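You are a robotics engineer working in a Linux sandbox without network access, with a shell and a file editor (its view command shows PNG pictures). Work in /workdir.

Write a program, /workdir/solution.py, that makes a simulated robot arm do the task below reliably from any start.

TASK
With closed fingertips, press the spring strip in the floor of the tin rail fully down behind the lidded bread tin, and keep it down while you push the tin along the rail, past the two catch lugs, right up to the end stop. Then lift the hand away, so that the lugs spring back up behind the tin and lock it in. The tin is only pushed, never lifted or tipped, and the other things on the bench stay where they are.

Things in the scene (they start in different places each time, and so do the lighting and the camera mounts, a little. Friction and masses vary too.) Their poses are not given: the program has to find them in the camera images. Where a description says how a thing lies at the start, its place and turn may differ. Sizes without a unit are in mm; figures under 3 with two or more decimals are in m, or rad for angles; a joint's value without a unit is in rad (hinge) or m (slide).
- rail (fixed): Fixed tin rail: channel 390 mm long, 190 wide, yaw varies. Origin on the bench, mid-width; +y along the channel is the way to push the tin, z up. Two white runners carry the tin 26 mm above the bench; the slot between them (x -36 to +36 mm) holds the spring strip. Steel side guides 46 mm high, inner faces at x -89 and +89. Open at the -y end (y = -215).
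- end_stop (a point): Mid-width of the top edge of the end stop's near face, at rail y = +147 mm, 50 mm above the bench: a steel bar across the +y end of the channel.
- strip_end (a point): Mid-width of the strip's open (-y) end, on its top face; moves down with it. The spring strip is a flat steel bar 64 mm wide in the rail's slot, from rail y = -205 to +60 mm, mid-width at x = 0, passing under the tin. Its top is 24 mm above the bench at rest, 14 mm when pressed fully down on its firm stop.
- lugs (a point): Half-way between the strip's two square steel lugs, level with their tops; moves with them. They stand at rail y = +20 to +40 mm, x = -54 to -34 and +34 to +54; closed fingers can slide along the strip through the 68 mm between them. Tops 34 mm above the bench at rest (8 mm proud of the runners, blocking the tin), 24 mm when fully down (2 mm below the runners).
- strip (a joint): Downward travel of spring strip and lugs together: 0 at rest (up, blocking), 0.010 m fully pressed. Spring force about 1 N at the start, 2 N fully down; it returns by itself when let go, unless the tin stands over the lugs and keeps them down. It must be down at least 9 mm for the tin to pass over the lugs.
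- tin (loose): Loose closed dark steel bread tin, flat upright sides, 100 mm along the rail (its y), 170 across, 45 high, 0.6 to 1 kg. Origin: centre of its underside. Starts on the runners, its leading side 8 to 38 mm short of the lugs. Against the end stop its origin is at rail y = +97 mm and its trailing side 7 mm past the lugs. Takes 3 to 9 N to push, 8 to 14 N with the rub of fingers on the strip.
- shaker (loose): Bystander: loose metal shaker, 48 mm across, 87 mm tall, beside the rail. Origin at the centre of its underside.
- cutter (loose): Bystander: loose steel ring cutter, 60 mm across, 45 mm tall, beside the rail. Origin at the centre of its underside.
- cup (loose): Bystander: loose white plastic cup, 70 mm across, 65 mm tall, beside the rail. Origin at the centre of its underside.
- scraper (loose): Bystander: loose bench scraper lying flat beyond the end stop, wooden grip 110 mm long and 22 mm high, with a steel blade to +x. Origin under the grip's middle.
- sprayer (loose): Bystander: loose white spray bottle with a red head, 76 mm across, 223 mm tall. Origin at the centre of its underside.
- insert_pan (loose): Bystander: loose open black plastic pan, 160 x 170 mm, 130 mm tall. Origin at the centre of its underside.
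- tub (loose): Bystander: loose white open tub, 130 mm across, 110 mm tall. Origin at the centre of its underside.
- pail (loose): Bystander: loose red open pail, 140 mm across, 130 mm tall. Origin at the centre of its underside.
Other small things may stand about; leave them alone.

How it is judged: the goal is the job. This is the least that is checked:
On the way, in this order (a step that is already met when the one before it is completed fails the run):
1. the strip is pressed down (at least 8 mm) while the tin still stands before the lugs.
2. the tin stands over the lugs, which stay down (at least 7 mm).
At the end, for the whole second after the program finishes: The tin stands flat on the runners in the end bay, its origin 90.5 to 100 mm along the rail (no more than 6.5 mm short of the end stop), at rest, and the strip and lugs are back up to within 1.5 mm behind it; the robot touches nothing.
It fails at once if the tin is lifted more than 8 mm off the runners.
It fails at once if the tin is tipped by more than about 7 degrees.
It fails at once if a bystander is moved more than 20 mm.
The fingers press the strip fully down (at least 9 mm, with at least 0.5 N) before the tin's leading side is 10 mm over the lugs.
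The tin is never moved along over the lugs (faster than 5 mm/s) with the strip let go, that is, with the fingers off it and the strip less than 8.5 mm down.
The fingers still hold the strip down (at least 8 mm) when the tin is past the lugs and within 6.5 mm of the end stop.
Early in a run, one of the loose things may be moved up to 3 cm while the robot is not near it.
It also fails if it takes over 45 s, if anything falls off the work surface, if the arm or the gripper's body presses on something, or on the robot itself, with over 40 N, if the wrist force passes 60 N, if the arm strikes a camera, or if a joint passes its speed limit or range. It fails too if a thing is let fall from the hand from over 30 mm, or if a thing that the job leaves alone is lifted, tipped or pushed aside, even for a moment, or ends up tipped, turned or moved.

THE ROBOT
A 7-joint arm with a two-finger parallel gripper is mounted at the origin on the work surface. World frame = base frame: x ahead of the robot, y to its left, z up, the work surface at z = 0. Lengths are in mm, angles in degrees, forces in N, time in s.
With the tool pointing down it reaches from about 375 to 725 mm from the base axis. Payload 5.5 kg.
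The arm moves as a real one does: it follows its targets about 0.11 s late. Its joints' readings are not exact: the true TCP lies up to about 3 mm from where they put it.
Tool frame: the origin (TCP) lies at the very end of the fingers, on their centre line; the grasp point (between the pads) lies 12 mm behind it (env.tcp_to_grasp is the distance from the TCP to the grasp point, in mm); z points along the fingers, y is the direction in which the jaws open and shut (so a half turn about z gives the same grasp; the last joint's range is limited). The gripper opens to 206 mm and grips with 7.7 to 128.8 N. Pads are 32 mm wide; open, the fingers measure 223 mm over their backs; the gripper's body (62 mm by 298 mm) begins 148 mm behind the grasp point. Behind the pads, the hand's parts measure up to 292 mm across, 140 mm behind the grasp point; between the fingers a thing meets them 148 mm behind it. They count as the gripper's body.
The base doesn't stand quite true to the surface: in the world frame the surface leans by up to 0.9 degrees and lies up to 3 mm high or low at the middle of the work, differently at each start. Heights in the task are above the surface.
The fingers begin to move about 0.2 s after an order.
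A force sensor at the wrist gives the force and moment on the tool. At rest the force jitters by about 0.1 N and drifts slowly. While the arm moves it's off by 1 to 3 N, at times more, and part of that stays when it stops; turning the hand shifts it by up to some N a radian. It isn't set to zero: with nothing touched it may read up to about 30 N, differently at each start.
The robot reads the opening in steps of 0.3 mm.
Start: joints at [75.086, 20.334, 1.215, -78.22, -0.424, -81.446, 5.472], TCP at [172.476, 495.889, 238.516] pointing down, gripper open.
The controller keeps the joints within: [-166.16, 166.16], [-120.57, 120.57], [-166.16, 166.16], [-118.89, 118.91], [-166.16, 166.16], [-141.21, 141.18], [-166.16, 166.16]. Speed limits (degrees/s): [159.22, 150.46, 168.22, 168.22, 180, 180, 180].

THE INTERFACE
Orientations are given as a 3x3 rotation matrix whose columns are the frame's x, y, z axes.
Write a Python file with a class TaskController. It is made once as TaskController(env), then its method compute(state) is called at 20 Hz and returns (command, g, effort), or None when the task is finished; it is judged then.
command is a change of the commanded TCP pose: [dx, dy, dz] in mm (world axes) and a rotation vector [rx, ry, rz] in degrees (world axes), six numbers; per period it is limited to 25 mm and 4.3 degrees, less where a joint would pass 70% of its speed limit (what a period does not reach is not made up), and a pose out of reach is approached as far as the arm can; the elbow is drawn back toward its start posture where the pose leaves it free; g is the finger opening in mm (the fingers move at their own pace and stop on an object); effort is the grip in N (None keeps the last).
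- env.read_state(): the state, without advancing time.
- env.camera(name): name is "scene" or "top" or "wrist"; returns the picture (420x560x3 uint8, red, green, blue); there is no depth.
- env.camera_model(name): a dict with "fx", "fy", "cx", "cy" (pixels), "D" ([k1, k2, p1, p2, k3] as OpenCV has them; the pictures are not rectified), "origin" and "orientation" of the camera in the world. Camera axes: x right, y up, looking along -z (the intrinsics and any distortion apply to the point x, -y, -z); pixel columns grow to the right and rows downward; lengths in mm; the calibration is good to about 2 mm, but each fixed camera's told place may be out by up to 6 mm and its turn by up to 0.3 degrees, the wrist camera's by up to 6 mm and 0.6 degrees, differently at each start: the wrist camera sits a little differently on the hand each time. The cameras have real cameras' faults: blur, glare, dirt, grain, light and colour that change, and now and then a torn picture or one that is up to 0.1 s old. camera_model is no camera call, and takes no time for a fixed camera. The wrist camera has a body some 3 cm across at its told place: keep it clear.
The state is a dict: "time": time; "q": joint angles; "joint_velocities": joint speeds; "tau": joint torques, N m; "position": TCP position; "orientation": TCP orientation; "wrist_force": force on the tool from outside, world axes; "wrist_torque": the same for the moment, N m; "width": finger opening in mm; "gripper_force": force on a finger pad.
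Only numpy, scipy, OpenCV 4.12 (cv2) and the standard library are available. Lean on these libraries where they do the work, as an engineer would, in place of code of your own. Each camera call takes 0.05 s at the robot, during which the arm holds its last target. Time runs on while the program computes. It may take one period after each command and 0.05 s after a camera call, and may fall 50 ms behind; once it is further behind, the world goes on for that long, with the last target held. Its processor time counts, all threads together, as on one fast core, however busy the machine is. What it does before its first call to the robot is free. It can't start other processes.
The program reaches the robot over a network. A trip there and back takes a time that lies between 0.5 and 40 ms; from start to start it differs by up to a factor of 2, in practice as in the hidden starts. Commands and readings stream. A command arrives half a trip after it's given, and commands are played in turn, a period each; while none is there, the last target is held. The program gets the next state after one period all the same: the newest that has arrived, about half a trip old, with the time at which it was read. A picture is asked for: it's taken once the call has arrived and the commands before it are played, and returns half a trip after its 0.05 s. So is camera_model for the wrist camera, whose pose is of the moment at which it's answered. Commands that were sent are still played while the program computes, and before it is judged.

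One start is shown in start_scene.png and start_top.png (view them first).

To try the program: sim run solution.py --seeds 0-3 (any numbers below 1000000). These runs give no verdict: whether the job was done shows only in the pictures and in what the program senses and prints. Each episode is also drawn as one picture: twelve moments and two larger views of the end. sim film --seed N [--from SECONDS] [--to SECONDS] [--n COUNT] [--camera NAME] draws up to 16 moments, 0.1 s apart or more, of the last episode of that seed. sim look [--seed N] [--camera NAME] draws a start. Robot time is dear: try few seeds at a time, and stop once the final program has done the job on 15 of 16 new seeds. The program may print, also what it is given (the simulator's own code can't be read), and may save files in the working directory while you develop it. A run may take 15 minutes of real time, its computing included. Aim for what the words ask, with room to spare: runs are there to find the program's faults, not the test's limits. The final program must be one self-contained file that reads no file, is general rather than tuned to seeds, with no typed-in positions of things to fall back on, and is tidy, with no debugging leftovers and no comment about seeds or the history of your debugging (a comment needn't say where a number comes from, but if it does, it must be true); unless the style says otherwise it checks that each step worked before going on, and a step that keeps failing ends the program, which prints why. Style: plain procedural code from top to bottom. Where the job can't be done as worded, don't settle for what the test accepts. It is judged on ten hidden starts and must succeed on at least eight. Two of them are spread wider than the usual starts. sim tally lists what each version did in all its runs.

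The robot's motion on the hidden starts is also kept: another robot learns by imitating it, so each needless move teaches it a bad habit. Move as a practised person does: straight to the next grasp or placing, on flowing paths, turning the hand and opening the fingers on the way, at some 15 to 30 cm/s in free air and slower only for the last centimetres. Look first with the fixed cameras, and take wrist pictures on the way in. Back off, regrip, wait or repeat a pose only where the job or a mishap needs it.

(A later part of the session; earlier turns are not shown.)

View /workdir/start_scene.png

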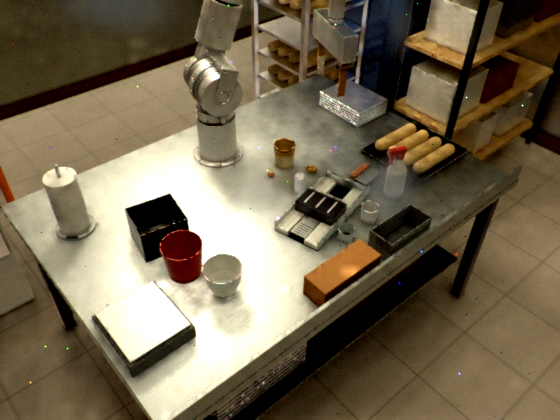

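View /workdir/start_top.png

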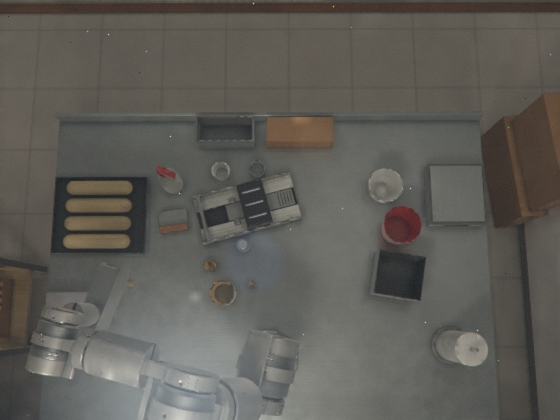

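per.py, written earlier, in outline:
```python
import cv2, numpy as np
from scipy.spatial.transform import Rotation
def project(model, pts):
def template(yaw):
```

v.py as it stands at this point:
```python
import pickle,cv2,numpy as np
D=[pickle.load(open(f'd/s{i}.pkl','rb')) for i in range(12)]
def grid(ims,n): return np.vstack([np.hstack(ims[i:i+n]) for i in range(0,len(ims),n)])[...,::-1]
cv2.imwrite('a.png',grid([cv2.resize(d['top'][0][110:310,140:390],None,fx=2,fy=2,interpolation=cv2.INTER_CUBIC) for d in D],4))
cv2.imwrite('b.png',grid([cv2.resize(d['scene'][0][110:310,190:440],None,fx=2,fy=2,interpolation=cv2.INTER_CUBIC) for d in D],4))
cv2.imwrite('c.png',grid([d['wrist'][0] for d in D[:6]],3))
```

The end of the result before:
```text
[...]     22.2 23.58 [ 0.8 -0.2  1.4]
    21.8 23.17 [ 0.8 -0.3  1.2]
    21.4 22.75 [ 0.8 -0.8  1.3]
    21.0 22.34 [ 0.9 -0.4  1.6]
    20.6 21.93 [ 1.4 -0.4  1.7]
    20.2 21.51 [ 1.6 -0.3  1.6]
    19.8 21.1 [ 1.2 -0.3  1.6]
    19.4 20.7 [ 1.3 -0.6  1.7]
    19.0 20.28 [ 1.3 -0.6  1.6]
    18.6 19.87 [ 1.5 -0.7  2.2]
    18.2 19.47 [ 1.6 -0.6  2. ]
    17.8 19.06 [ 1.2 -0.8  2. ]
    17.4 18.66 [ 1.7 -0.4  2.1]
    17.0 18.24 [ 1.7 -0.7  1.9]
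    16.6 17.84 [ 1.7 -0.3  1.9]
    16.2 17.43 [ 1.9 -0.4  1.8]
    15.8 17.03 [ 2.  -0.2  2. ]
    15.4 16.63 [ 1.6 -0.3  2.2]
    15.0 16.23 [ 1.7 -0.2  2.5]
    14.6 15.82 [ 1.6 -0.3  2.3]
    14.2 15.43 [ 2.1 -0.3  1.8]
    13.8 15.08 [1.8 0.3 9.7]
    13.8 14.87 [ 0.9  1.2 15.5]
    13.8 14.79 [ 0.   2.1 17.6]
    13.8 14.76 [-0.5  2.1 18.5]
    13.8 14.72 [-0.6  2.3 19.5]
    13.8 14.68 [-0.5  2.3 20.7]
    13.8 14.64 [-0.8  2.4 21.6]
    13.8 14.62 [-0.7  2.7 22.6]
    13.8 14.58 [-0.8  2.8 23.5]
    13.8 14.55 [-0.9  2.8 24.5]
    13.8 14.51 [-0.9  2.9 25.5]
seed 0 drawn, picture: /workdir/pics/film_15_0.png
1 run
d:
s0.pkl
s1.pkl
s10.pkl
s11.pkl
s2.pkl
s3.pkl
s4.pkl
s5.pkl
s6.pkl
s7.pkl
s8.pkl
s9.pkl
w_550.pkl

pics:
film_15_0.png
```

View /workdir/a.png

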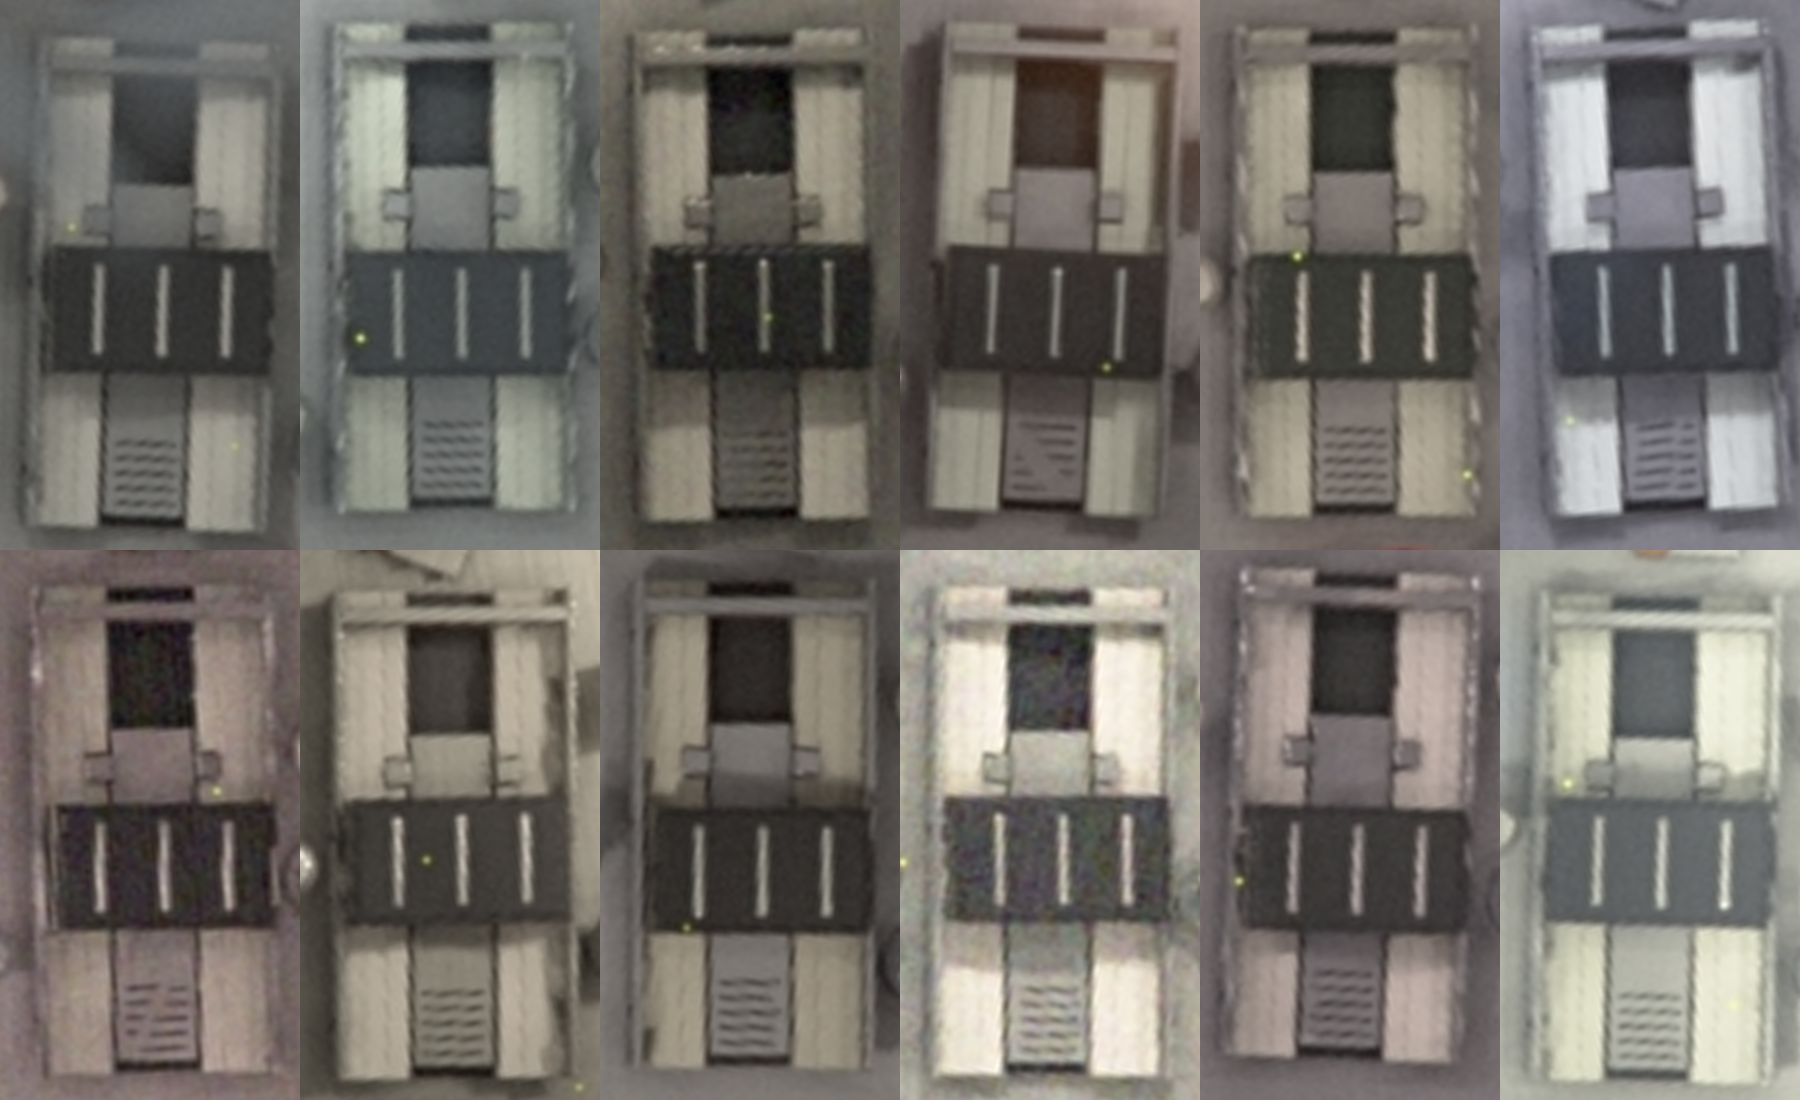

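```bash
cd /workdir; python3 -c "
import pickle,cv2,numpy as np
from per import project
P=pickle.load(open('d/w_550.pkl','rb'))
for im,m,st in P: print(project(m,st['position']), st['orientation'].T@(m['origin']-st['position']))
cv2.imwrite('a.png',np.hstack([cv2.resize(p[0][:300,160:380],None,fx=3,fy=3,interpolation=cv2.INTER_CUBIC) for p in P])[...,::-1])"
```

View /workdir/a.png

View /workdir/pics/film_15_0.png

```text
[[275.88966184 224.78133533]] [  71.90701895   -6.31793397 -257.40652066]
[[275.03764167 224.69797648]] [  71.95292873   -5.73521252 -257.66497139]
[[275.19443542 224.76167355]] [  71.95850928   -5.7904205  -257.48679395]
```

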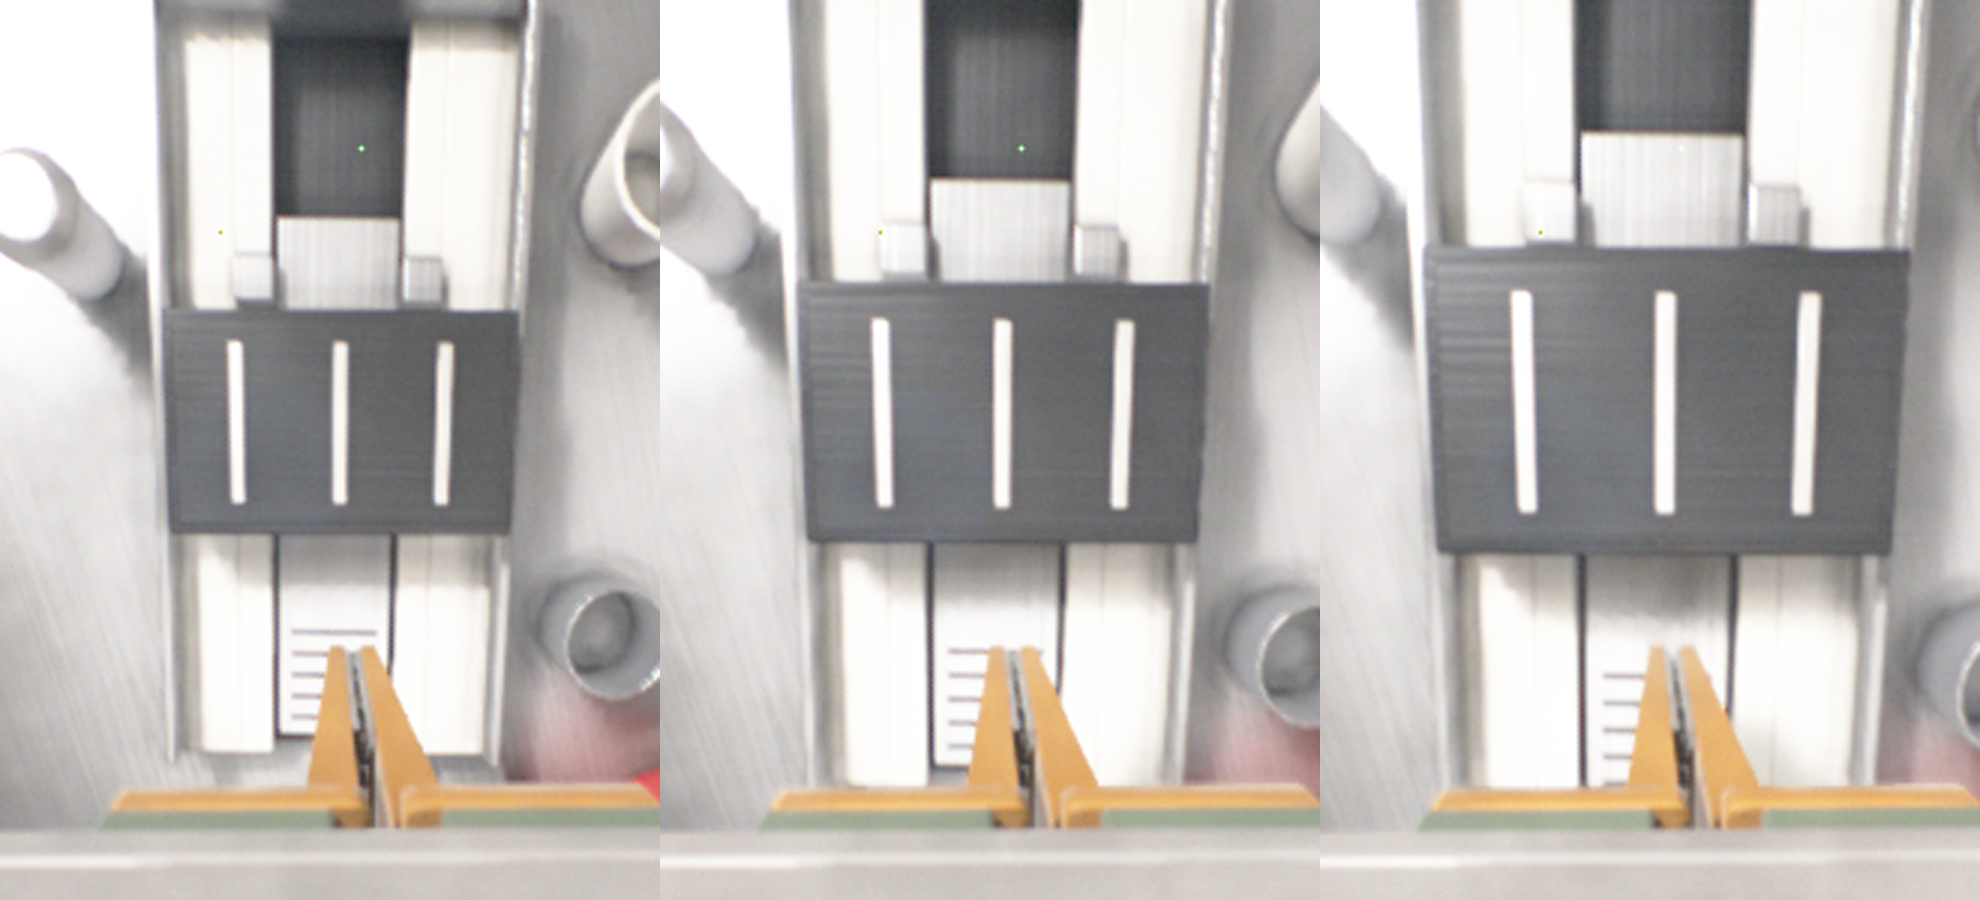

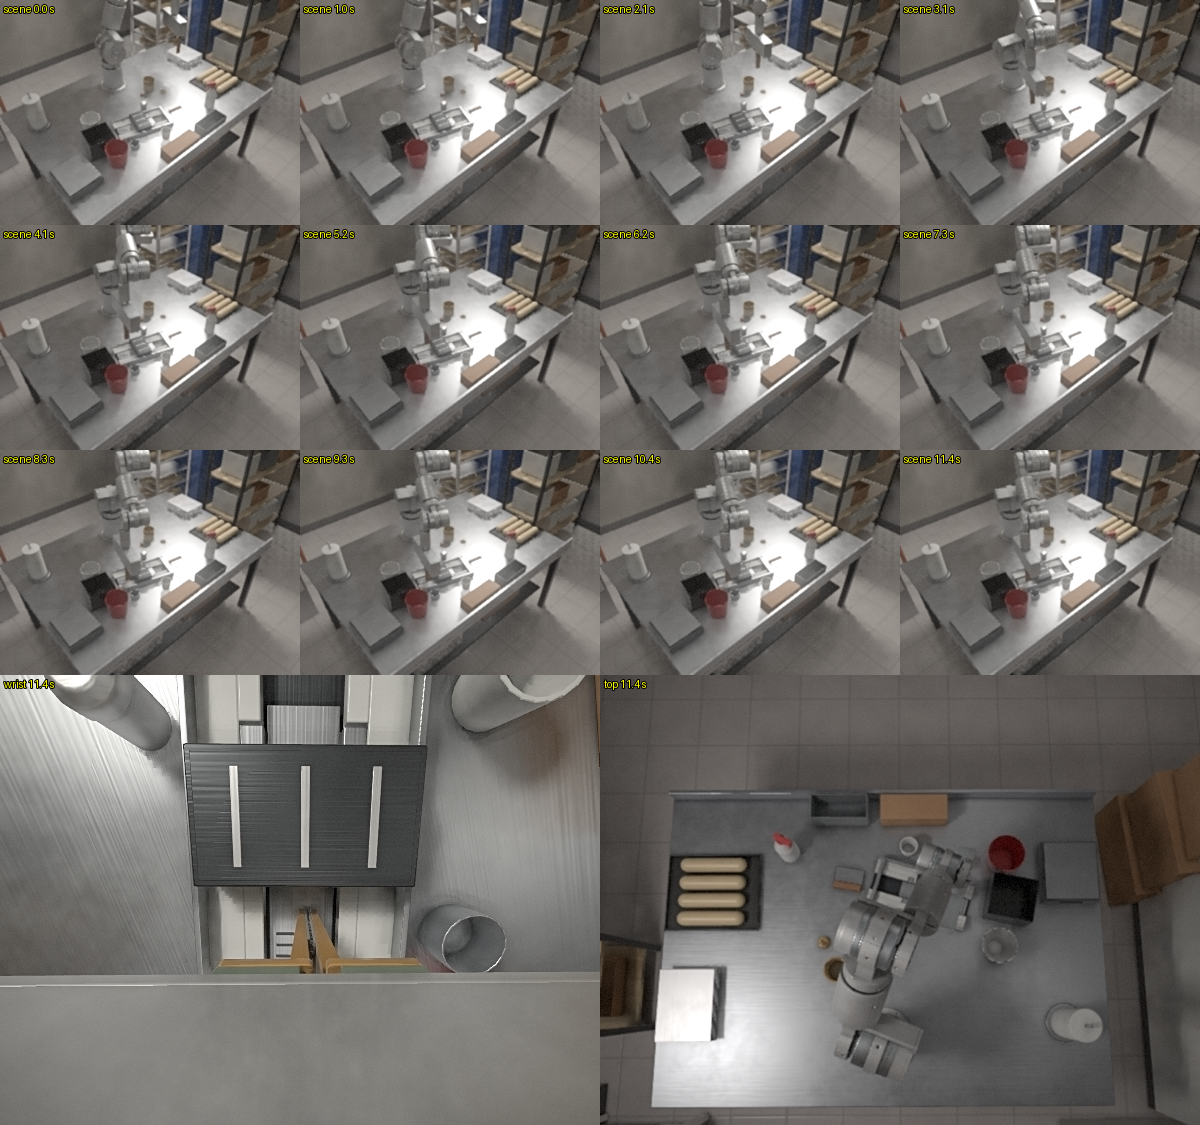

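```bash
cd /workdir; cat > solution.py <<'E'
"""Press the rail's spring strip down, push the bread tin to the end stop, lift away.

The top camera finds the rail and one wrist picture on the way down corrects it.
The strip's firm stop and the end stop are found by touch.
Units: mm, N, s, rad. A rail pose is (x, y, yaw) in the world.
"""
import cv2
import numpy as np
from scipy.ndimage import gaussian_filter1d
from scipy.optimize import least_squares
from scipy.spatial.transform import Rotation

PERIOD = 0.05
UP = np.array([0.0, 0.0, 1.0])

# Rail and tin, in the rail's frame.
SLOT_HALF_WIDTH = 36.0
RAIL_OPEN_Y = -215.0
STRIP_FAR_Y = 60.0
END_STOP_Y = 147.0
RUNNER_Z = 26.0
STRIP_UP_Z = 24.0
STRIP_DOWN_Z = 14.0
TIN_TOP_Z = 71.0
TIN_HALF_LENGTH = 50.0
TIN_HALF_WIDTH = 85.0
TIN_HOME_Y = END_STOP_Y - TIN_HALF_LENGTH

# Robot.
FINGER_HALF_WIDTH = 16.0
INNER_RADIUS = 420.0        # the flight bends round the base to keep about this far out
LAST_JOINT_RANGE = np.radians(162.0)

# Vision.
MIN_MATCH = 0.55            # correlation with the drawn rail
MIN_EDGE_SLOPE = 0.7        # grey levels per mm
MAX_EDGE_ERROR = 4.0
TRIES = 3

# Motion.
LOOK_Z = 135.0              # fingertip height for wrist pictures
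LANDING_GAP = 20.0          # between the fingers and the tin's trailing side
FREE_SPEED = 280.0
LOOK_SPEED = 70.0
PUSH_SPEED = 70.0
TOUCH_SPEED = 10.0
FREE_ACCELERATION = 550.0
PUSH_ACCELERATION = 120.0
PLACE_TOLERANCE = 12.0      # how far a felt stop may lie from where it is expected

# Forces.
FIRM_FORCE = 5.5            # more than the spring alone can give
HOLD_FORCE = 9.0
HOLD_GAIN = 0.015           # mm per period and N of error
STOP_FORCE_RISE = 7.0
MAX_FORCE = 40.0


class StepFailed(Exception):
    """A step did not work; the message says why."""


# ---------------------------------------------------------------- geometry and vision

def rail_axes(rail):
    """Matrix whose columns point across the rail, along it and up."""
    return Rotation.from_rotvec(rail[2] * UP).as_matrix()


def to_world(rail, points):
    return np.asarray(points) @ rail_axes(rail).T + [rail[0], rail[1], 0.0]


def to_rail(rail, points):
    return (np.asarray(points) - [rail[0], rail[1], 0.0]) @ rail_axes(rail)


def project(camera, points):
    """Pixels (..., 2) of world points (..., 3), with lens distortion."""
    local = (points - camera["origin"]) @ camera["orientation"]
    x, y = -local[..., 0] / local[..., 2], local[..., 1] / local[..., 2]
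    k1, k2, p1, p2, k3 = camera["D"]
    r2 = x * x + y * y
    radial = 1 + r2 * (k1 + r2 * (k2 + r2 * k3))
    u = x * radial + 2 * p1 * x * y + p2 * (r2 + 2 * x * x)
    v = y * radial + 2 * p2 * x * y + p1 * (r2 + 2 * y * y)
    return np.stack([camera["fx"] * u + camera["cx"], camera["fy"] * v + camera["cy"]], -1)


def grey_picture(env, name):
    return cv2.cvtColor(env.camera(name), cv2.COLOR_RGB2GRAY).astype(np.float32)


def sample(picture, camera, grid):
    """Brightness at a grid (rows, columns, 3) of world points."""
    pixels = project(camera, grid).astype(np.float32)
    return cv2.remap(picture, pixels, None, cv2.INTER_LINEAR, borderMode=cv2.BORDER_REPLICATE)


def level_grid(centre, half_size, cell):
    """Square grid of world points at the height of the runners."""
    steps = cell * np.arange(-(half_size // cell), half_size // cell + 1)
    x, y = np.meshgrid(centre[0] + steps, centre[1] + steps, indexing="ij")
    return np.stack([x, y, np.full(x.shape, RUNNER_Z)], -1)


def match_rail(picture, camera, centre, reach, cell, yaws, tin_ys):
    """Correlate a plan view with drawings of rail and tin; return (score, rail, tin_y)."""
    patch = level_grid((0.0, 0.0), 232.0, cell)
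    grid = level_grid(centre, 232.0 + reach, cell)
    plan = sample(picture, camera, grid)
    middle = len(patch) // 2
    matches = []
    for yaw in yaws:
        local = to_rail((0.0, 0.0, yaw), patch)
        x, y = np.abs(local[..., 0]), local[..., 1]
        mask = np.float32((x < TIN_HALF_WIDTH) & (y > RAIL_OPEN_Y) & (y < END_STOP_Y))
        empty_rail = np.where(x > SLOT_HALF_WIDTH, 1.0, np.where(y < STRIP_FAR_Y, 0.5, 0.0))
        for tin_y in tin_ys:
            drawing = np.float32(empty_rail * (np.abs(y - tin_y) > TIN_HALF_LENGTH))
            scores = cv2.matchTemplate(plan, drawing, cv2.TM_CCOEFF_NORMED, mask=mask)
            scores[~(np.abs(scores) < 1.0)] = 0.0       # undefined on featureless areas
            _, score, _, (column, row) = cv2.minMaxLoc(scores)
            matches.append((score, np.r_[grid[row + middle, column + middle, :2], yaw], tin_y))
    return max(matches, key=lambda match: match[0])


def rail_edges():
    """Edges of the rail as (one end, other end, direction of the bright side)."""
    edges = []
    for side in (-1, 1):
        x = side * SLOT_HALF_WIDTH
        edges += [
            [(x, 66, RUNNER_Z), (x, 100, RUNNER_Z), (side, 0, 0)],
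            [(x, -200, RUNNER_Z), (x, -165, RUNNER_Z), (side, 0, 0)],
            [(0, STRIP_FAR_Y, STRIP_UP_Z), (side * 24, STRIP_FAR_Y, STRIP_UP_Z), (0, -1, 0)],
        ]
    return np.array(edges, float)


def tin_edges(tin_y):
    """Halves of the lid's trailing and leading edges, in the form of rail_edges."""
    edges = []
    for end in (-1, 1):
        y = tin_y + end * TIN_HALF_LENGTH
        edges += [[(side * 20, y, TIN_TOP_Z), (side * 70, y, TIN_TOP_Z), (0, end, 0)]
                  for side in (-1, 1)]
    return np.array(edges, float)


def find_edge(picture, camera, rail, edge, reach):
    """Middle (rail frame) and strength of the steepest dark-to-bright step near an edge."""
    step = 0.5
    offsets = np.arange(-reach, reach + step, step)
    grid = np.linspace(edge[0], edge[1], 20)[:, None] + offsets[:, None] * edge[2]
    profile = sample(picture, camera, to_world(rail, grid)).mean(axis=0)
    slope = gaussian_filter1d(profile, 1.5 / step, order=1) / step
    return edge[:2].mean(axis=0) + offsets[slope.argmax()] * edge[2], slope.max()


def fit_rail(picture, camera, rail, tin_y):
    """Refine (rail, tin_y) on the edges in a picture; None if they don't fit the model.

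    The camera's height is fitted too, since a picture taken on the way down may be stale.
    """
    def edge_errors(guess):
        edges = np.concatenate([rail_edges(), tin_edges(guess[3])])
        middles = edges[:, :2].mean(axis=1) + guess[4] * UP
        expected = project(camera, to_world(guess, middles))
        per_mm = project(camera, to_world(guess, middles + edges[:, 2])) - expected
        errors = np.sum((seen - expected) * per_mm, axis=1) / np.sum(per_mm ** 2, axis=1)
        return np.r_[errors, guess[4] / 15.0]

    guess = np.r_[rail, tin_y, 0.0]
    for rail_reach, tin_reach in ((24.0, 50.0), (8.0, 10.0)):
        found = [find_edge(picture, camera, guess, edge, rail_reach) for edge in rail_edges()]
        found += [find_edge(picture, camera, guess, edge, tin_reach) for edge in tin_edges(guess[3])]
        points, slopes = map(np.array, zip(*found))
        seen = project(camera, to_world(guess, points))
        fit = least_squares(edge_errors, guess, loss="soft_l1", x_scale=[1, 1, 0.01, 1, 5],
                            ftol=1e-3, max_nfev=15)
        guess = fit.x
    misses = (np.abs(fit.fun[:-1]) > MAX_EDGE_ERROR) | (slopes < MIN_EDGE_SLOPE)
    return (guess[:3], guess[3]) if misses.sum() <= 1 else None


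# ---------------------------------------------------------------- motion
# `arm` holds the latest state, the commanded position and the force sensor's zero.
# Functions that move the arm are generators: they yield one command per period.

def command(arm, shift, turn=(0.0, 0.0, 0.0)):
    """Move the target for one period, with the fingers closed."""
    arm["target"] = arm["target"] + shift
    yield np.r_[shift, np.degrees(turn)], 0.0, 40.0


def contact_force(arm):
    return arm["state"]["wrist_force"] - arm["force_zero"]


def follow(arm, path, first_speed, last_speed, turn=(0.0, 0.0, 0.0)):
    """Follow a dense path through free air, turning the hand by a rotation vector on the way.

    Returns the wrist forces read along it.
    """
    lengths = np.linalg.norm(np.diff(path, axis=0), axis=1)
    done = np.r_[0.0, np.cumsum(lengths)]
    speeds = np.sqrt(np.minimum(first_speed ** 2 + 2 * FREE_ACCELERATION * done,
                                last_speed ** 2 + 2 * FREE_ACCELERATION * (done[-1] - done)))
    speeds = np.minimum(speeds, FREE_SPEED)
    times = np.r_[0.0, np.cumsum(2 * lengths / (speeds[:-1] + speeds[1:]))]
    stations = np.interp(np.linspace(0, times[-1], int(times[-1] / PERIOD) + 2), times, done)
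    shares = np.diff(np.sin(np.pi / 2 * stations / done[-1]) ** 2)
    forces = [arm["state"]["wrist_force"]]
    for station, share in zip(stations[1:], shares):
        point = np.array([np.interp(station, done, column) for column in path.T])
        yield from command(arm, point - arm["target"], share * np.asarray(turn))
        forces.append(arm["state"]["wrist_force"])
        if forces[-1][2] - forces[0][2] > MAX_FORCE / 2:
            raise StepFailed("the hand met something in free air")
    return forces


def slide(arm, rail, speed):
    """Move along the rail for one period while regulating the force on the strip."""
    rise = np.clip(HOLD_GAIN * (contact_force(arm)[2] - HOLD_FORCE), -0.3, 0.3)
    yield from command(arm, rail_axes(rail) @ [0.0, speed * PERIOD, rise])


# ---------------------------------------------------------------- the steps of the job

def locate_rail(env):
    """Find rail and tin in the top camera, anywhere in front of the robot."""
    camera = env.camera_model("top")
    for _ in range(TRIES):
        picture = grey_picture(env, "top")
        smooth = cv2.GaussianBlur(picture, None, 1.0)
        _, rail, _ = match_rail(smooth, camera, (500.0, 0.0), 360.0, 8.0,
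                                np.radians(np.arange(-180, 180, 10)), [-60.0])
        score, rail, tin_y = match_rail(smooth, camera, rail[:2], 54.0, 6.0,
                                        rail[2] + np.radians([-7.0, -3.5, 0.0, 3.5, 7.0]),
                                        np.arange(-105.0, -29.0, 15.0))
        found = fit_rail(picture, camera, rail, tin_y) if score > MIN_MATCH else None
        if found:
            return found
    raise StepFailed("the top camera does not show the rail with the tin before the lugs")


def landing_point(rail, tin_y, height):
    """Fingertip position over the strip, just behind the tin."""
    return to_world(rail, [0.0, tin_y - TIN_HALF_LENGTH - LANDING_GAP - FINGER_HALF_WIDTH, height])


def fly_to_rail(arm, rail, tin_y):
    """Curve down to above the strip, turning the jaws across the rail, camera toward the tin."""
    start, goal = arm["target"], landing_point(rail, tin_y, LOOK_Z)
    middle = (start + goal) / 2 * [1, 1, 0]
    bulge = middle * max(INNER_RADIUS / np.linalg.norm(middle) - 1, 0.0)
    s = np.linspace(0, 1, 300)
    across = (1 - (1 - s) ** 2)[:, None]
    path = start + across * (goal - start) + 4 * across * (1 - across) * bulge
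    path[:, 2] = start[2] + s ** 2 * (goal[2] - start[2])

    sideways, forward, _ = rail_axes(rail).T
    hand = np.column_stack([forward, sideways, -UP])
    turn = Rotation.from_matrix(hand @ arm["state"]["orientation"].T).as_rotvec()
    sweep = np.arctan2(goal[1], goal[0]) - np.arctan2(start[1], start[0])
    if abs(np.radians(arm["state"]["q"][6]) + sweep - turn[2]) > LAST_JOINT_RANGE:
        raise StepFailed("the wrist cannot turn far enough to face along the rail")
    yield from follow(arm, path, 0.0, LOOK_SPEED, turn)


def look_again(env, rail, tin_y):
    """Correct rail and tin with the wrist camera; the tin may have been moved meanwhile."""
    for _ in range(TRIES):
        found = fit_rail(grey_picture(env, "wrist"), env.camera_model("wrist"), rail, tin_y)
        if found:
            return found
    raise StepFailed("the wrist camera does not show rail and tin where they were expected")


def press_strip(arm, rail, tin_y):
    """Come down behind the tin and press until the strip lies on its firm stop."""
    start, goal = arm["target"], landing_point(rail, tin_y, STRIP_UP_Z)
    s = np.linspace(0, 1, 100)
    # The sideways correction ends half-way down, while still above the lid.
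    path = start + np.sin(np.pi * np.minimum(s, 0.5))[:, None] ** 2 * (goal - start)
    path[:, 2] = start[2] + s * (goal[2] - start[2])
    forces = yield from follow(arm, path, LOOK_SPEED, TOUCH_SPEED)
    arm["force_zero"] = np.median(forces, axis=0)

    while contact_force(arm)[2] < FIRM_FORCE:
        if arm["target"][2] < STRIP_DOWN_Z - PLACE_TOLERANCE:
            raise StepFailed("no firm stop was felt under the strip")
        yield from command(arm, -TOUCH_SPEED * PERIOD * UP)
    if arm["state"]["position"][2] > STRIP_UP_Z:
        raise StepFailed("the fingers were stopped too high for the strip to be down")
    # The target has run ahead of the arm; take that back before it turns into force.
    yield from command(arm, 1.5 * TOUCH_SPEED * PERIOD * UP)


def push_tin(arm, rail):
    """Slide along the pressed strip, pushing the tin, until the end stop is felt."""
    forward = rail_axes(rail)[:, 1]
    final_y = TIN_HOME_Y - TIN_HALF_LENGTH - FINGER_HALF_WIDTH
    speed, drags = 0.0, []
    while True:
        to_go = final_y - to_rail(rail, arm["state"]["position"])[1]
        drag = -contact_force(arm) @ forward
        if to_go < PLACE_TOLERANCE and drag > np.median(drags[-20:]) + STOP_FORCE_RISE:
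            return
        if to_go < -PLACE_TOLERANCE:
            raise StepFailed("the end stop was not felt")
        if np.linalg.norm(contact_force(arm)) > MAX_FORCE:
            raise StepFailed(f"the tin jammed {to_go:.0f} mm before the end stop")
        drags.append(drag)
        braking_room = max(final_y - 6.0 - to_rail(rail, arm["target"])[1], 0.0)
        speed = min(speed + PUSH_ACCELERATION * PERIOD, PUSH_SPEED,
                    np.sqrt(TOUCH_SPEED ** 2 + 2 * PUSH_ACCELERATION * braking_room))
        yield from slide(arm, rail, speed)


def lift_away(arm, rail):
    """Ease off the tin, so that the fingers cannot drag it up, and rise clear."""
    for speed in (10.0, 20.0, 20.0, 20.0):
        yield from slide(arm, rail, -speed)
    s = np.linspace(0, 1, 100)[:, None]
    back = -6.0 * rail_axes(rail)[:, 1]
    path = arm["target"] + s * back + s ** 2 * (LOOK_Z - STRIP_DOWN_Z) * UP
    yield from follow(arm, path, 20.0, 0.0)


def check_tin_home(env, rail):
    """See that the tin's trailing side still stands beyond the lugs."""
    for _ in range(TRIES):
        picture, camera = grey_picture(env, "wrist"), env.camera_model("wrist")
        trailing_y = np.mean([find_edge(picture, camera, rail, edge, 30.0)[0][1]
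                              for edge in tin_edges(TIN_HOME_Y)[:2]])
        short = TIN_HOME_Y - TIN_HALF_LENGTH - trailing_y
        if abs(short) < 6.5:
            print(f"Done: the tin is seen within {abs(short):.1f} mm of its place at the end stop.")
            return
    raise StepFailed(f"the tin is seen {short:.0f} mm from the end stop")


def do_job(env, arm):
    try:
        rail, tin_y = locate_rail(env)
        yield from fly_to_rail(arm, rail, tin_y)
        rail, tin_y = look_again(env, rail, tin_y)
        try:
            yield from press_strip(arm, rail, tin_y)
            yield from push_tin(arm, rail)
        except StepFailed:
            yield from lift_away(arm, rail)
            raise
        yield from lift_away(arm, rail)
        check_tin_home(env, rail)
    except StepFailed as failure:
        print(f"Stopped: {failure}.")


class TaskController:
    def __init__(self, env):
        cv2.setNumThreads(1)
        state = env.read_state()
        self.arm = {"state": state, "target": state["position"], "force_zero": state["wrist_force"]}
        self.job = do_job(env, self.arm)

    def compute(self, state):
        self.arm["state"] = state
        return next(self.job, None)
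E
cat > tail.py <<'E'

import pickle
_TC=TaskController; _L={'log':[],'fits':[],'pics':[]}; _fit=fit_rail; _gp=grey_picture
def fit_rail(p,c,r,t):
    o=_fit(p,c,r,t); _L['fits'].append((p,c,r,t,o)); print('fit',o and (o[0][:2].round(1),np.degrees(o[0][2]).round(2),round(o[1],1))); return o
def grey_picture(env,n):
    p=_gp(env,n); _L['pics'].append(p); return p
class TaskController(_TC):
    def compute(s,st):
        o=_TC.compute(s,st); g=s.job.gi_yieldfrom
        _L['log'].append((g.__name__ if g else 'end',st,s.arm['target'],s.arm['force_zero']))
        if o is None:
            n='d/t_%d.pkl'%(abs(_L['fits'][0][1]['origin'][0])*1e4); pickle.dump(_L,open(n,'wb')); print(n)
        return o
E
cat > go.sh <<'E'
cat solution.py tail.py > dev.py; sim run dev.py --seeds $1 > out.txt; grep -v -E "printed|d/t_" out.txt | sed 's/np.float64//g;s/(forces smoothed.*limit)//'
awk '/^seed [0-9]+:/{s=$2;sub(":","",s)} /d\/t_/{system("mv "$1" d/r"s".pkl")}' out.txt
E
cat > show.py <<'E'
import pickle,sys,numpy as np
from solution import *
L=pickle.load(open(f'd/r{sys.argv[1]}.pkl','rb')); rail=[f[4] for f in L['fits'] if f[4]][-1][0]
for n,st,t,z in L['log']:
    if n=='fly_to_rail' and t[2]>160: continue
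    print('%s %.2f'%(n[:4],st['time']),'T %.1f %.2f'%tuple(to_rail(rail,t)[1:]),'P %.1f %.1f %.2f'%tuple(to_rail(rail,st['position'])),'F %.1f %.1f %.1f'%tuple((st['wrist_force']-L['log'][-1][3])@rail_axes(rail)))
E
cat > off.py <<'E'
import pickle,time
from solution import *
cv2.setNumThreads(1)
class E:
    def camera(s,n): s.n+=1; return d[n][k]
    def camera_model(s,n): return d[n+'_m']
for i in range(12):
  d=pickle.load(open(f'd/s{i}.pkl','rb'))
  for k in (0,1):
    e=E(); e.n=0; t=time.process_time()
    try: r,ty=locate_rail(e); print(i,r[:2].round(1),np.degrees(r[2]).round(2),round(ty,1),round(time.process_time()-t,2),end=' | ')
    except StepFailed: print(i,'fail')
  print()
E
python3 off.py && bash go.sh 1 && python3 show.py 1
```

```text
0 [ 548.5 -122.1] -16.54 -41.6 0.22 | 0 [ 548.6 -122.3] -16.62 -41.3 0.23 | 
1 [538.9  31.9] 15.47 -55.6 0.24 | 1 [538.9  31.9] 15.47 -55.6 0.22 | 
2 [503.1 -24.1] -14.26 -48.3 0.22 | 2 [503.1 -24.1] -14.25 -48.4 0.21 | 
3 [422.1  35.9] 2.79 -56.1 0.22 | 3 [422.2  36.2] 2.84 -56.3 0.22 | 
4 [540.9 -67.9] -14.43 -57.7 0.24 | 4 [539.7 -68.1] -14.73 -56.4 0.21 | 
5 [577.   50.9] -7.73 -57.7 0.22 | 5 [577.   50.9] -7.73 -57.7 0.22 | 
6 [447.8 -92.8] -4.15 -49.7 0.23 | 6 [447.6 -92.8] -4.14 -49.3 0.24 | 
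7 [464.7 -33.3] -9.81 -40.7 0.23 | 7 [464.7 -33.5] -9.89 -40.3 0.24 | 
8 [525.4  21.3] 9.97 -56.3 0.24 | 8 [524.6  21.2] 9.99 -56.2 0.23 | 
9 [610.2  -9.4] 9.66 -40.9 0.24 | 9 [610.6  -9.3] 9.71 -41.1 0.24 | 
10 [571.2 -26.7] -12.09 -64.7 0.23 | 10 [571.7 -26.6] -12.12 -64.8 0.22 | 
11 [ 544.7 -100.8] -16.11 -39.7 0.24 | 11 [ 545.2 -100.7] -16.01 -39.8 0.24 | 
seed 1: ran (12.62 s, 0.17 s of it while the program computed)
  peaks : {'wrist_N': 36.75, 'joint_speed': 0.33}
    fit (array([538.9,  31.9]), (15.47), (-55.6))
    fit (array([542.1,  10.4]), (16.59), (-56.0))
    Stopped: the tin is seen 19 mm from the end stop.
seed 1 drawn, picture: /workdir/pics/film_16_1.png
1 run
fly_ 3.07 T -111.1 157.25 P -14.8 -86.0 180.13 F -0.5 -1.4 0.1
fly_ 3.12 T -115.8 150.69 P -11.1 -96.3 174.21 F 1.3 -2.6 0.9
fly_ 3.17 T -118.6 144.49 P -8.3 -105.4 167.91 F 0.7 -1.7 0.8
fly_ 3.22 T -119.9 139.14 P -6.1 -112.9 161.27 F 1.4 -2.4 -0.6
fly_ 3.27 T -120.2 135.00 P -4.3 -118.1 154.44 F -0.3 -1.8 -2.3
pres 3.32 T -120.5 130.87 P -1.9 -121.1 148.34 F 0.0 -2.2 -1.2
pres 3.42 T -121.7 125.55 P 0.2 -121.0 138.55 F 1.7 -0.5 0.0
pres 3.47 T -124.3 119.23 P 0.0 -120.0 135.41 F -0.3 0.3 0.5
pres 3.52 T -128.2 112.07 P 0.8 -119.8 132.31 F -1.6 0.8 1.4
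pres 3.57 T -133.1 103.97 P 2.0 -120.7 128.17 F -0.5 0.9 0.3
pres 3.62 T -138.4 94.46 P 2.7 -122.6 122.46 F 0.8 0.5 0.5
pres 3.67 T -141.8 82.86 P 2.8 -125.9 115.13 F -0.4 1.5 0.3
pres 3.72 T -142.0 70.95 P 2.6 -130.6 106.39 F 0.6 0.2 1.3
pres 3.77 T -142.0 60.38 P 2.6 -135.9 96.40 F 1.0 -0.8 0.8
pres 3.82 T -142.0 51.15 P 2.6 -140.4 85.23 F 1.6 -2.6 0.3
pres 3.87 T -142.0 43.27 P 1.9 -142.9 73.47 F -0.1 -1.9 -1.5
pres 3.92 T -142.0 36.73 P 0.4 -143.3 62.02 F -1.6 -0.3 -2.9
pres 3.97 T -142.0 31.54 P -1.1 -142.6 51.74 F -1.0 0.1 -4.1
pres 4.02 T -142.0 27.69 P -2.1 -141.6 43.06 F -0.7 0.2 -2.3
pres 4.07 T -142.0 25.17 P -2.4 -140.8 36.11 F 0.2 0.6 -1.2
pres 4.12 T -142.0 24.00 P -2.0 -140.3 30.91 F 0.5 -0.3 -0.8
pres 4.17 T -142.0 23.50 P -1.3 -140.4 27.38 F -0.0 -0.1 -1.2
pres 4.22 T -142.0 23.00 P -0.5 -140.8 25.33 F 0.3 -0.8 -0.8
pres 4.27 T -142.0 22.50 P 0.2 -141.2 24.45 F 0.5 -0.7 -0.4
pres 4.32 T -142.0 22.00 P 0.7 -141.6 24.16 F 0.4 -0.6 -0.1
pres 4.37 T -142.0 21.50 P 1.1 -141.9 23.87 F 0.4 -0.6 0.8
pres 4.42 T -142.0 21.00 P 1.3 -142.1 23.49 F 0.3 -0.6 0.7
pres 4.47 T -142.0 20.50 P 1.2 -142.1 23.01 F 0.8 -0.3 1.2
pres 4.52 T -142.0 20.00 P 1.2 -142.1 22.48 F 1.5 -0.5 1.5
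pres 4.57 T -142.0 19.50 P 1.1 -142.1 21.98 F 1.5 -0.8 1.5
pres 4.62 T -142.0 19.00 P 1.0 -142.1 21.48 F 1.4 -0.8 1.6
pres 4.67 T -142.0 18.50 P 0.9 -142.0 21.02 F 1.3 -1.1 1.4
pres 4.72 T -142.0 18.00 P 0.8 -142.0 20.58 F 1.4 -0.9 1.5
pres 4.77 T -142.0 17.50 P 0.8 -142.0 20.16 F 1.5 -0.7 1.6
pres 4.82 T -142.0 17.00 P 0.8 -142.0 19.76 F 1.3 -0.6 1.5
pres 4.87 T -142.0 16.50 P 0.8 -142.0 19.31 F 1.6 -0.7 1.9
pres 4.92 T -142.0 16.00 P 0.8 -142.0 18.73 F 1.6 -0.8 1.6
pres 4.97 T -142.0 15.50 P 0.8 -142.0 18.07 F 1.3 -1.4 1.9
pres 5.02 T -142.0 15.00 P 0.6 -141.9 17.37 F 1.3 -1.3 2.3
pres 5.07 T -142.0 14.50 P 0.5 -141.9 16.70 F 1.3 -1.1 2.0
pres 5.12 T -142.0 14.00 P 0.4 -141.9 16.08 F 1.7 -1.2 2.0
pres 5.17 T -142.0 13.50 P 0.4 -141.8 15.50 F 1.6 -1.2 2.2
pres 5.22 T -142.0 13.00 P 0.4 -141.8 14.96 F 1.8 -0.9 2.2
pres 5.27 T -142.0 12.50 P 0.4 -141.8 14.45 F 1.9 -1.0 2.0
pres 5.32 T -142.0 12.00 P 0.3 -141.8 13.96 F 1.5 -1.1 2.5
pres 5.37 T -142.0 11.50 P 0.3 -141.8 13.47 F 1.7 -1.3 2.3
pres 5.42 T -142.0 12.25 P 0.4 -141.9 13.03 F 1.3 -0.4 10.2
push 5.47 T -141.7 12.37 P 0.4 -141.9 12.76 F 0.6 0.9 17.0
push 5.52 T -141.1 12.54 P 0.4 -141.9 12.66 F 0.6 1.2 20.1
push 5.57 T -140.2 12.73 P 0.4 -141.9 12.58 F -0.6 1.3 21.9
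push 5.62 T -139.0 12.96 P 0.4 -141.9 12.48 F 0.3 -0.7 24.4
push 5.67 T -137.5 13.25 P 0.3 -141.9 12.33 F 1.8 -1.9 28.1
push 5.72 T -135.7 13.55 P 0.3 -141.9 12.11 F 2.6 -3.3 34.0
push 5.77 T -133.6 13.85 P 0.2 -141.9 11.95 F 4.1 -3.9 38.1
push 5.82 T -131.2 14.15 P 0.1 -141.9 12.10 F 5.3 -6.6 34.6
push 5.87 T -128.5 14.42 P 0.1 -141.8 12.43 F 6.5 -13.4 27.4
push 5.92 T -125.5 14.58 P 0.1 -141.5 12.78 F 5.8 -19.7 19.3
push 5.97 T -122.2 14.69 P -0.4 -139.8 12.91 F 4.0 -16.9 16.1
push 6.02 T -118.7 14.82 P -1.1 -137.1 12.88 F 3.9 -17.7 17.9
push 6.07 T -115.2 14.99 P -1.6 -134.0 12.87 F 2.6 -20.8 20.1
push 6.12 T -111.7 15.13 P -1.8 -130.6 12.89 F 1.9 -19.2 18.9
push 6.17 T -108.2 15.27 P -2.0 -127.0 12.96 F 1.4 -19.1 17.9
push 6.22 T -104.7 15.41 P -2.1 -123.2 13.00 F 0.9 -17.0 18.3
push 6.27 T -101.2 15.53 P -2.2 -119.3 13.05 F 0.7 -17.1 17.3
push 6.32 T -97.7 15.62 P -2.3 -115.6 13.09 F -0.4 -16.2 15.0
push 6.37 T -94.2 15.68 P -2.3 -111.9 13.12 F -0.4 -17.4 13.0
push 6.42 T -90.7 15.77 P -2.3 -108.2 13.14 F 0.4 -17.7 14.6
push 6.47 T -87.2 15.82 P -2.3 -104.5 13.15 F 0.1 -17.9 12.9
push 6.52 T -83.7 15.89 P -2.2 -100.9 13.18 F -0.1 -18.1 13.3
push 6.57 T -80.2 15.95 P -2.2 -97.2 13.20 F -0.3 -16.8 13.2
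push 6.62 T -76.7 16.00 P -2.1 -93.6 13.23 F -0.0 -16.8 12.4
push 6.67 T -73.2 16.07 P -2.0 -89.9 13.25 F -0.6 -17.5 13.3
push 6.72 T -69.7 16.13 P -2.0 -86.3 13.27 F -1.4 -18.0 13.4
push 6.77 T -66.2 16.19 P -1.9 -82.6 13.29 F -0.3 -17.1 12.7
push 6.82 T -62.7 16.22 P -1.8 -79.0 13.31 F 0.1 -16.3 10.8
push 6.87 T -59.2 16.26 P -1.8 -75.3 13.33 F 1.0 -15.9 11.8
push 6.92 T -55.7 16.30 P -1.7 -71.7 13.34 F -0.9 -15.3 11.5
push 6.97 T -52.2 16.35 P -1.6 -68.1 13.36 F -0.9 -15.5 12.8
push 7.02 T -48.7 16.40 P -1.5 -64.5 13.38 F 0.0 -15.9 11.8
push 7.07 T -45.2 16.42 P -1.6 -61.0 13.42 F 0.8 -15.5 10.6
push 7.12 T -41.7 16.45 P -1.6 -57.5 13.44 F 0.2 -12.8 10.8
push 7.17 T -38.2 16.46 P -1.7 -54.0 13.45 F 0.3 -13.4 10.1
push 7.22 T -34.7 16.47 P -1.7 -50.6 13.47 F 0.6 -14.2 9.6
push 7.27 T -31.2 16.48 P -1.7 -47.1 13.49 F 0.2 -15.0 9.7
push 7.32 T -27.7 16.50 P -1.7 -43.6 13.50 F -0.3 -14.7 9.8
push 7.37 T -24.2 16.52 P -1.8 -40.2 13.51 F -0.5 -14.2 10.5
push 7.42 T -20.7 16.53 P -1.8 -36.7 13.53 F 0.4 -14.2 9.7
push 7.47 T -17.2 16.55 P -1.8 -33.3 13.54 F 0.7 -14.5 10.6
push 7.52 T -13.7 16.56 P -1.8 -29.8 13.56 F 0.1 -13.7 9.8
push 7.57 T -10.2 16.57 P -1.8 -26.4 13.57 F -0.4 -14.2 9.1
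push 7.62 T -6.7 16.57 P -1.8 -22.8 13.58 F -0.4 -14.1 9.3
push 7.67 T -3.2 16.58 P -1.8 -19.2 13.59 F -0.4 -15.1 9.5
push 7.72 T 0.3 16.60 P -1.8 -15.7 13.59 F 0.5 -13.9 10.2
push 7.77 T 3.8 16.62 P -1.8 -12.2 13.60 F 0.1 -14.8 10.7
push 7.82 T 7.3 16.66 P -1.7 -8.7 13.62 F -0.5 -13.2 11.2
push 7.87 T 10.6 16.66 P -1.7 -5.2 13.62 F -0.3 -13.3 9.4
push 7.92 T 13.5 16.68 P -1.7 -1.7 13.64 F -0.6 -13.7 10.0
push 7.97 T 16.2 16.69 P -1.7 1.8 13.65 F 1.0 -12.9 9.7
push 8.02 T 18.6 16.71 P -1.7 5.2 13.65 F 0.2 -12.1 10.3
push 8.07 T 20.6 16.71 P -1.7 8.3 13.66 F -0.2 -11.3 9.3
push 8.12 T 22.3 16.71 P -1.7 11.2 13.67 F 0.7 -12.4 9.4
push 8.17 T 23.7 16.72 P -1.7 13.6 13.67 F 0.5 -12.9 9.1
push 8.22 T 24.7 16.71 P -1.7 15.8 13.68 F 0.6 -12.0 8.6
push 8.27 T 25.3 16.71 P -1.7 17.5 13.69 F -0.0 -12.4 9.2
push 8.32 T 25.8 16.72 P -1.7 18.9 13.69 F -0.3 -12.6 9.5
push 8.37 T 26.3 16.73 P -1.7 20.0 13.69 F -0.0 -12.5 9.7
push 8.42 T 26.8 16.74 P -1.7 20.7 13.69 F 0.4 -12.6 9.6
push 8.47 T 27.3 16.74 P -1.7 21.2 13.69 F 0.4 -12.6 8.7
push 8.52 T 27.8 16.74 P -1.7 21.6 13.70 F 0.1 -12.5 9.0
push 8.57 T 28.3 16.73 P -1.7 22.0 13.70 F 0.2 -12.6 8.8
push 8.62 T 28.8 16.73 P -1.7 22.4 13.70 F 0.5 -12.5 8.7
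push 8.67 T 29.3 16.73 P -1.7 22.8 13.70 F 0.2 -12.4 8.9
push 8.72 T 29.8 16.73 P -1.7 23.3 13.70 F 0.3 -12.7 8.9
push 8.77 T 30.3 16.73 P -1.7 23.7 13.70 F 0.6 -12.8 9.0
push 8.82 T 30.8 16.73 P -1.7 24.2 13.70 F 0.4 -12.9 9.0
push 8.87 T 31.3 16.73 P -1.7 24.7 13.70 F 0.2 -12.8 9.1
push 8.92 T 31.8 16.72 P -1.7 25.2 13.71 F 0.0 -12.3 8.7
push 8.97 T 32.3 16.72 P -1.7 25.7 13.70 F 0.3 -12.7 8.8
push 9.02 T 32.8 16.72 P -1.8 26.2 13.71 F 0.3 -12.7 8.6
push 9.07 T 33.3 16.72 P -1.8 26.7 13.70 F 0.5 -12.5 9.0
push 9.12 T 33.8 16.72 P -1.8 27.2 13.70 F 0.3 -12.7 9.3
push 9.17 T 34.3 16.72 P -1.8 27.6 13.71 F 0.3 -12.7 9.2
push 9.22 T 34.8 16.73 P -1.8 28.1 13.72 F 0.6 -12.6 9.4
push 9.27 T 35.3 16.73 P -1.8 28.6 13.71 F 0.6 -12.4 9.0
push 9.32 T 35.8 16.73 P -1.8 29.1 13.71 F 0.5 -12.3 8.8
push 9.37 T 36.3 16.73 P -1.8 29.6 13.71 F 0.4 -12.6 9.0
push 9.42 T 36.8 16.72 P -1.8 30.1 13.72 F 0.4 -12.2 8.8
push 9.47 T 37.3 16.72 P -1.8 30.6 13.72 F 0.4 -12.2 9.0
push 9.52 T 37.8 16.72 P -1.8 31.1 13.72 F 0.3 -12.4 9.1
push 9.57 T 38.3 16.73 P -1.8 31.6 13.72 F 0.6 -12.3 9.4
push 9.62 T 38.8 16.73 P -1.8 32.1 13.72 F 0.2 -12.3 9.3
push 9.67 T 39.3 16.74 P -1.8 32.6 13.72 F 0.6 -12.5 9.1
push 9.72 T 39.8 16.74 P -1.8 33.1 13.73 F 0.6 -12.4 9.1
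push 9.77 T 40.3 16.74 P -1.8 33.6 13.73 F 0.6 -12.3 9.3
push 9.82 T 40.8 16.75 P -1.8 34.1 13.73 F 0.7 -12.4 9.4
push 9.87 T 41.3 16.75 P -1.8 34.6 13.72 F 0.6 -12.5 9.0
push 9.92 T 41.8 16.74 P -1.8 35.0 13.74 F 0.6 -13.5 8.5
push 9.97 T 42.3 16.72 P -1.7 35.5 13.74 F 0.6 -13.5 7.8
lift 10.02 T 41.8 16.69 P -1.7 35.8 13.75 F -0.3 -27.6 6.5
lift 10.07 T 40.8 16.64 P -1.7 35.8 13.77 F 0.7 -27.1 6.0
lift 10.12 T 39.8 16.61 P -1.7 35.7 13.76 F 1.1 -22.9 6.7
lift 10.17 T 38.8 16.58 P -1.7 35.7 13.76 F 1.0 -22.8 7.1
lift 10.22 T 38.2 17.96 P -1.7 35.7 13.77 F 1.2 -22.8 6.9
lift 10.27 T 37.7 20.74 P -1.7 35.7 13.76 F 1.9 -22.8 6.9
lift 10.32 T 37.3 24.78 P -1.7 35.7 13.78 F 2.6 -20.5 4.8
lift 10.37 T 36.8 30.08 P -1.7 35.7 14.17 F 0.6 -11.0 -3.3
lift 10.42 T 36.4 36.63 P -1.9 35.6 15.58 F 9.4 -13.3 -8.8
lift 10.47 T 36.0 44.42 P -1.9 35.2 18.68 F 11.0 -25.0 -10.9
lift 10.52 T 35.5 53.47 P -1.9 34.7 23.55 F 9.9 -33.0 -11.4
lift 10.57 T 35.1 63.76 P -1.9 34.1 30.02 F 9.4 -25.7 -10.2
lift 10.62 T 34.7 75.30 P -1.9 33.8 37.83 F 9.7 -19.4 -7.7
lift 10.67 T 34.3 87.11 P -2.0 33.7 46.87 F 7.0 -9.7 -4.9
lift 10.72 T 33.9 97.70 P -3.1 33.9 56.99 F -0.2 -2.8 -1.6
lift 10.77 T 33.7 107.04 P -4.3 34.2 67.96 F -2.1 1.0 -1.0
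lift 10.82 T 33.4 115.14 P -4.1 34.5 79.36 F -1.8 1.8 0.2
lift 10.87 T 33.2 121.98 P -3.0 34.4 90.52 F -1.9 0.7 1.3
lift 10.92 T 33.1 127.59 P -1.7 34.1 100.73 F 1.3 0.1 2.7
lift 10.97 T 33.0 131.92 P -0.8 33.8 109.52 F 0.5 -0.3 3.2
lift 11.02 T 32.9 135.07 P -0.3 33.6 116.76 F -0.4 -0.7 1.8
lift 11.07 T 32.9 136.35 P -0.2 33.4 122.56 F -0.9 0.1 2.0
lift 11.12 T 32.8 137.58 P -0.5 33.4 127.23 F 0.3 -0.7 1.4
end 11.17 T 32.8 137.58 P -0.6 33.3 130.83 F -0.1 -0.6 0.9
```

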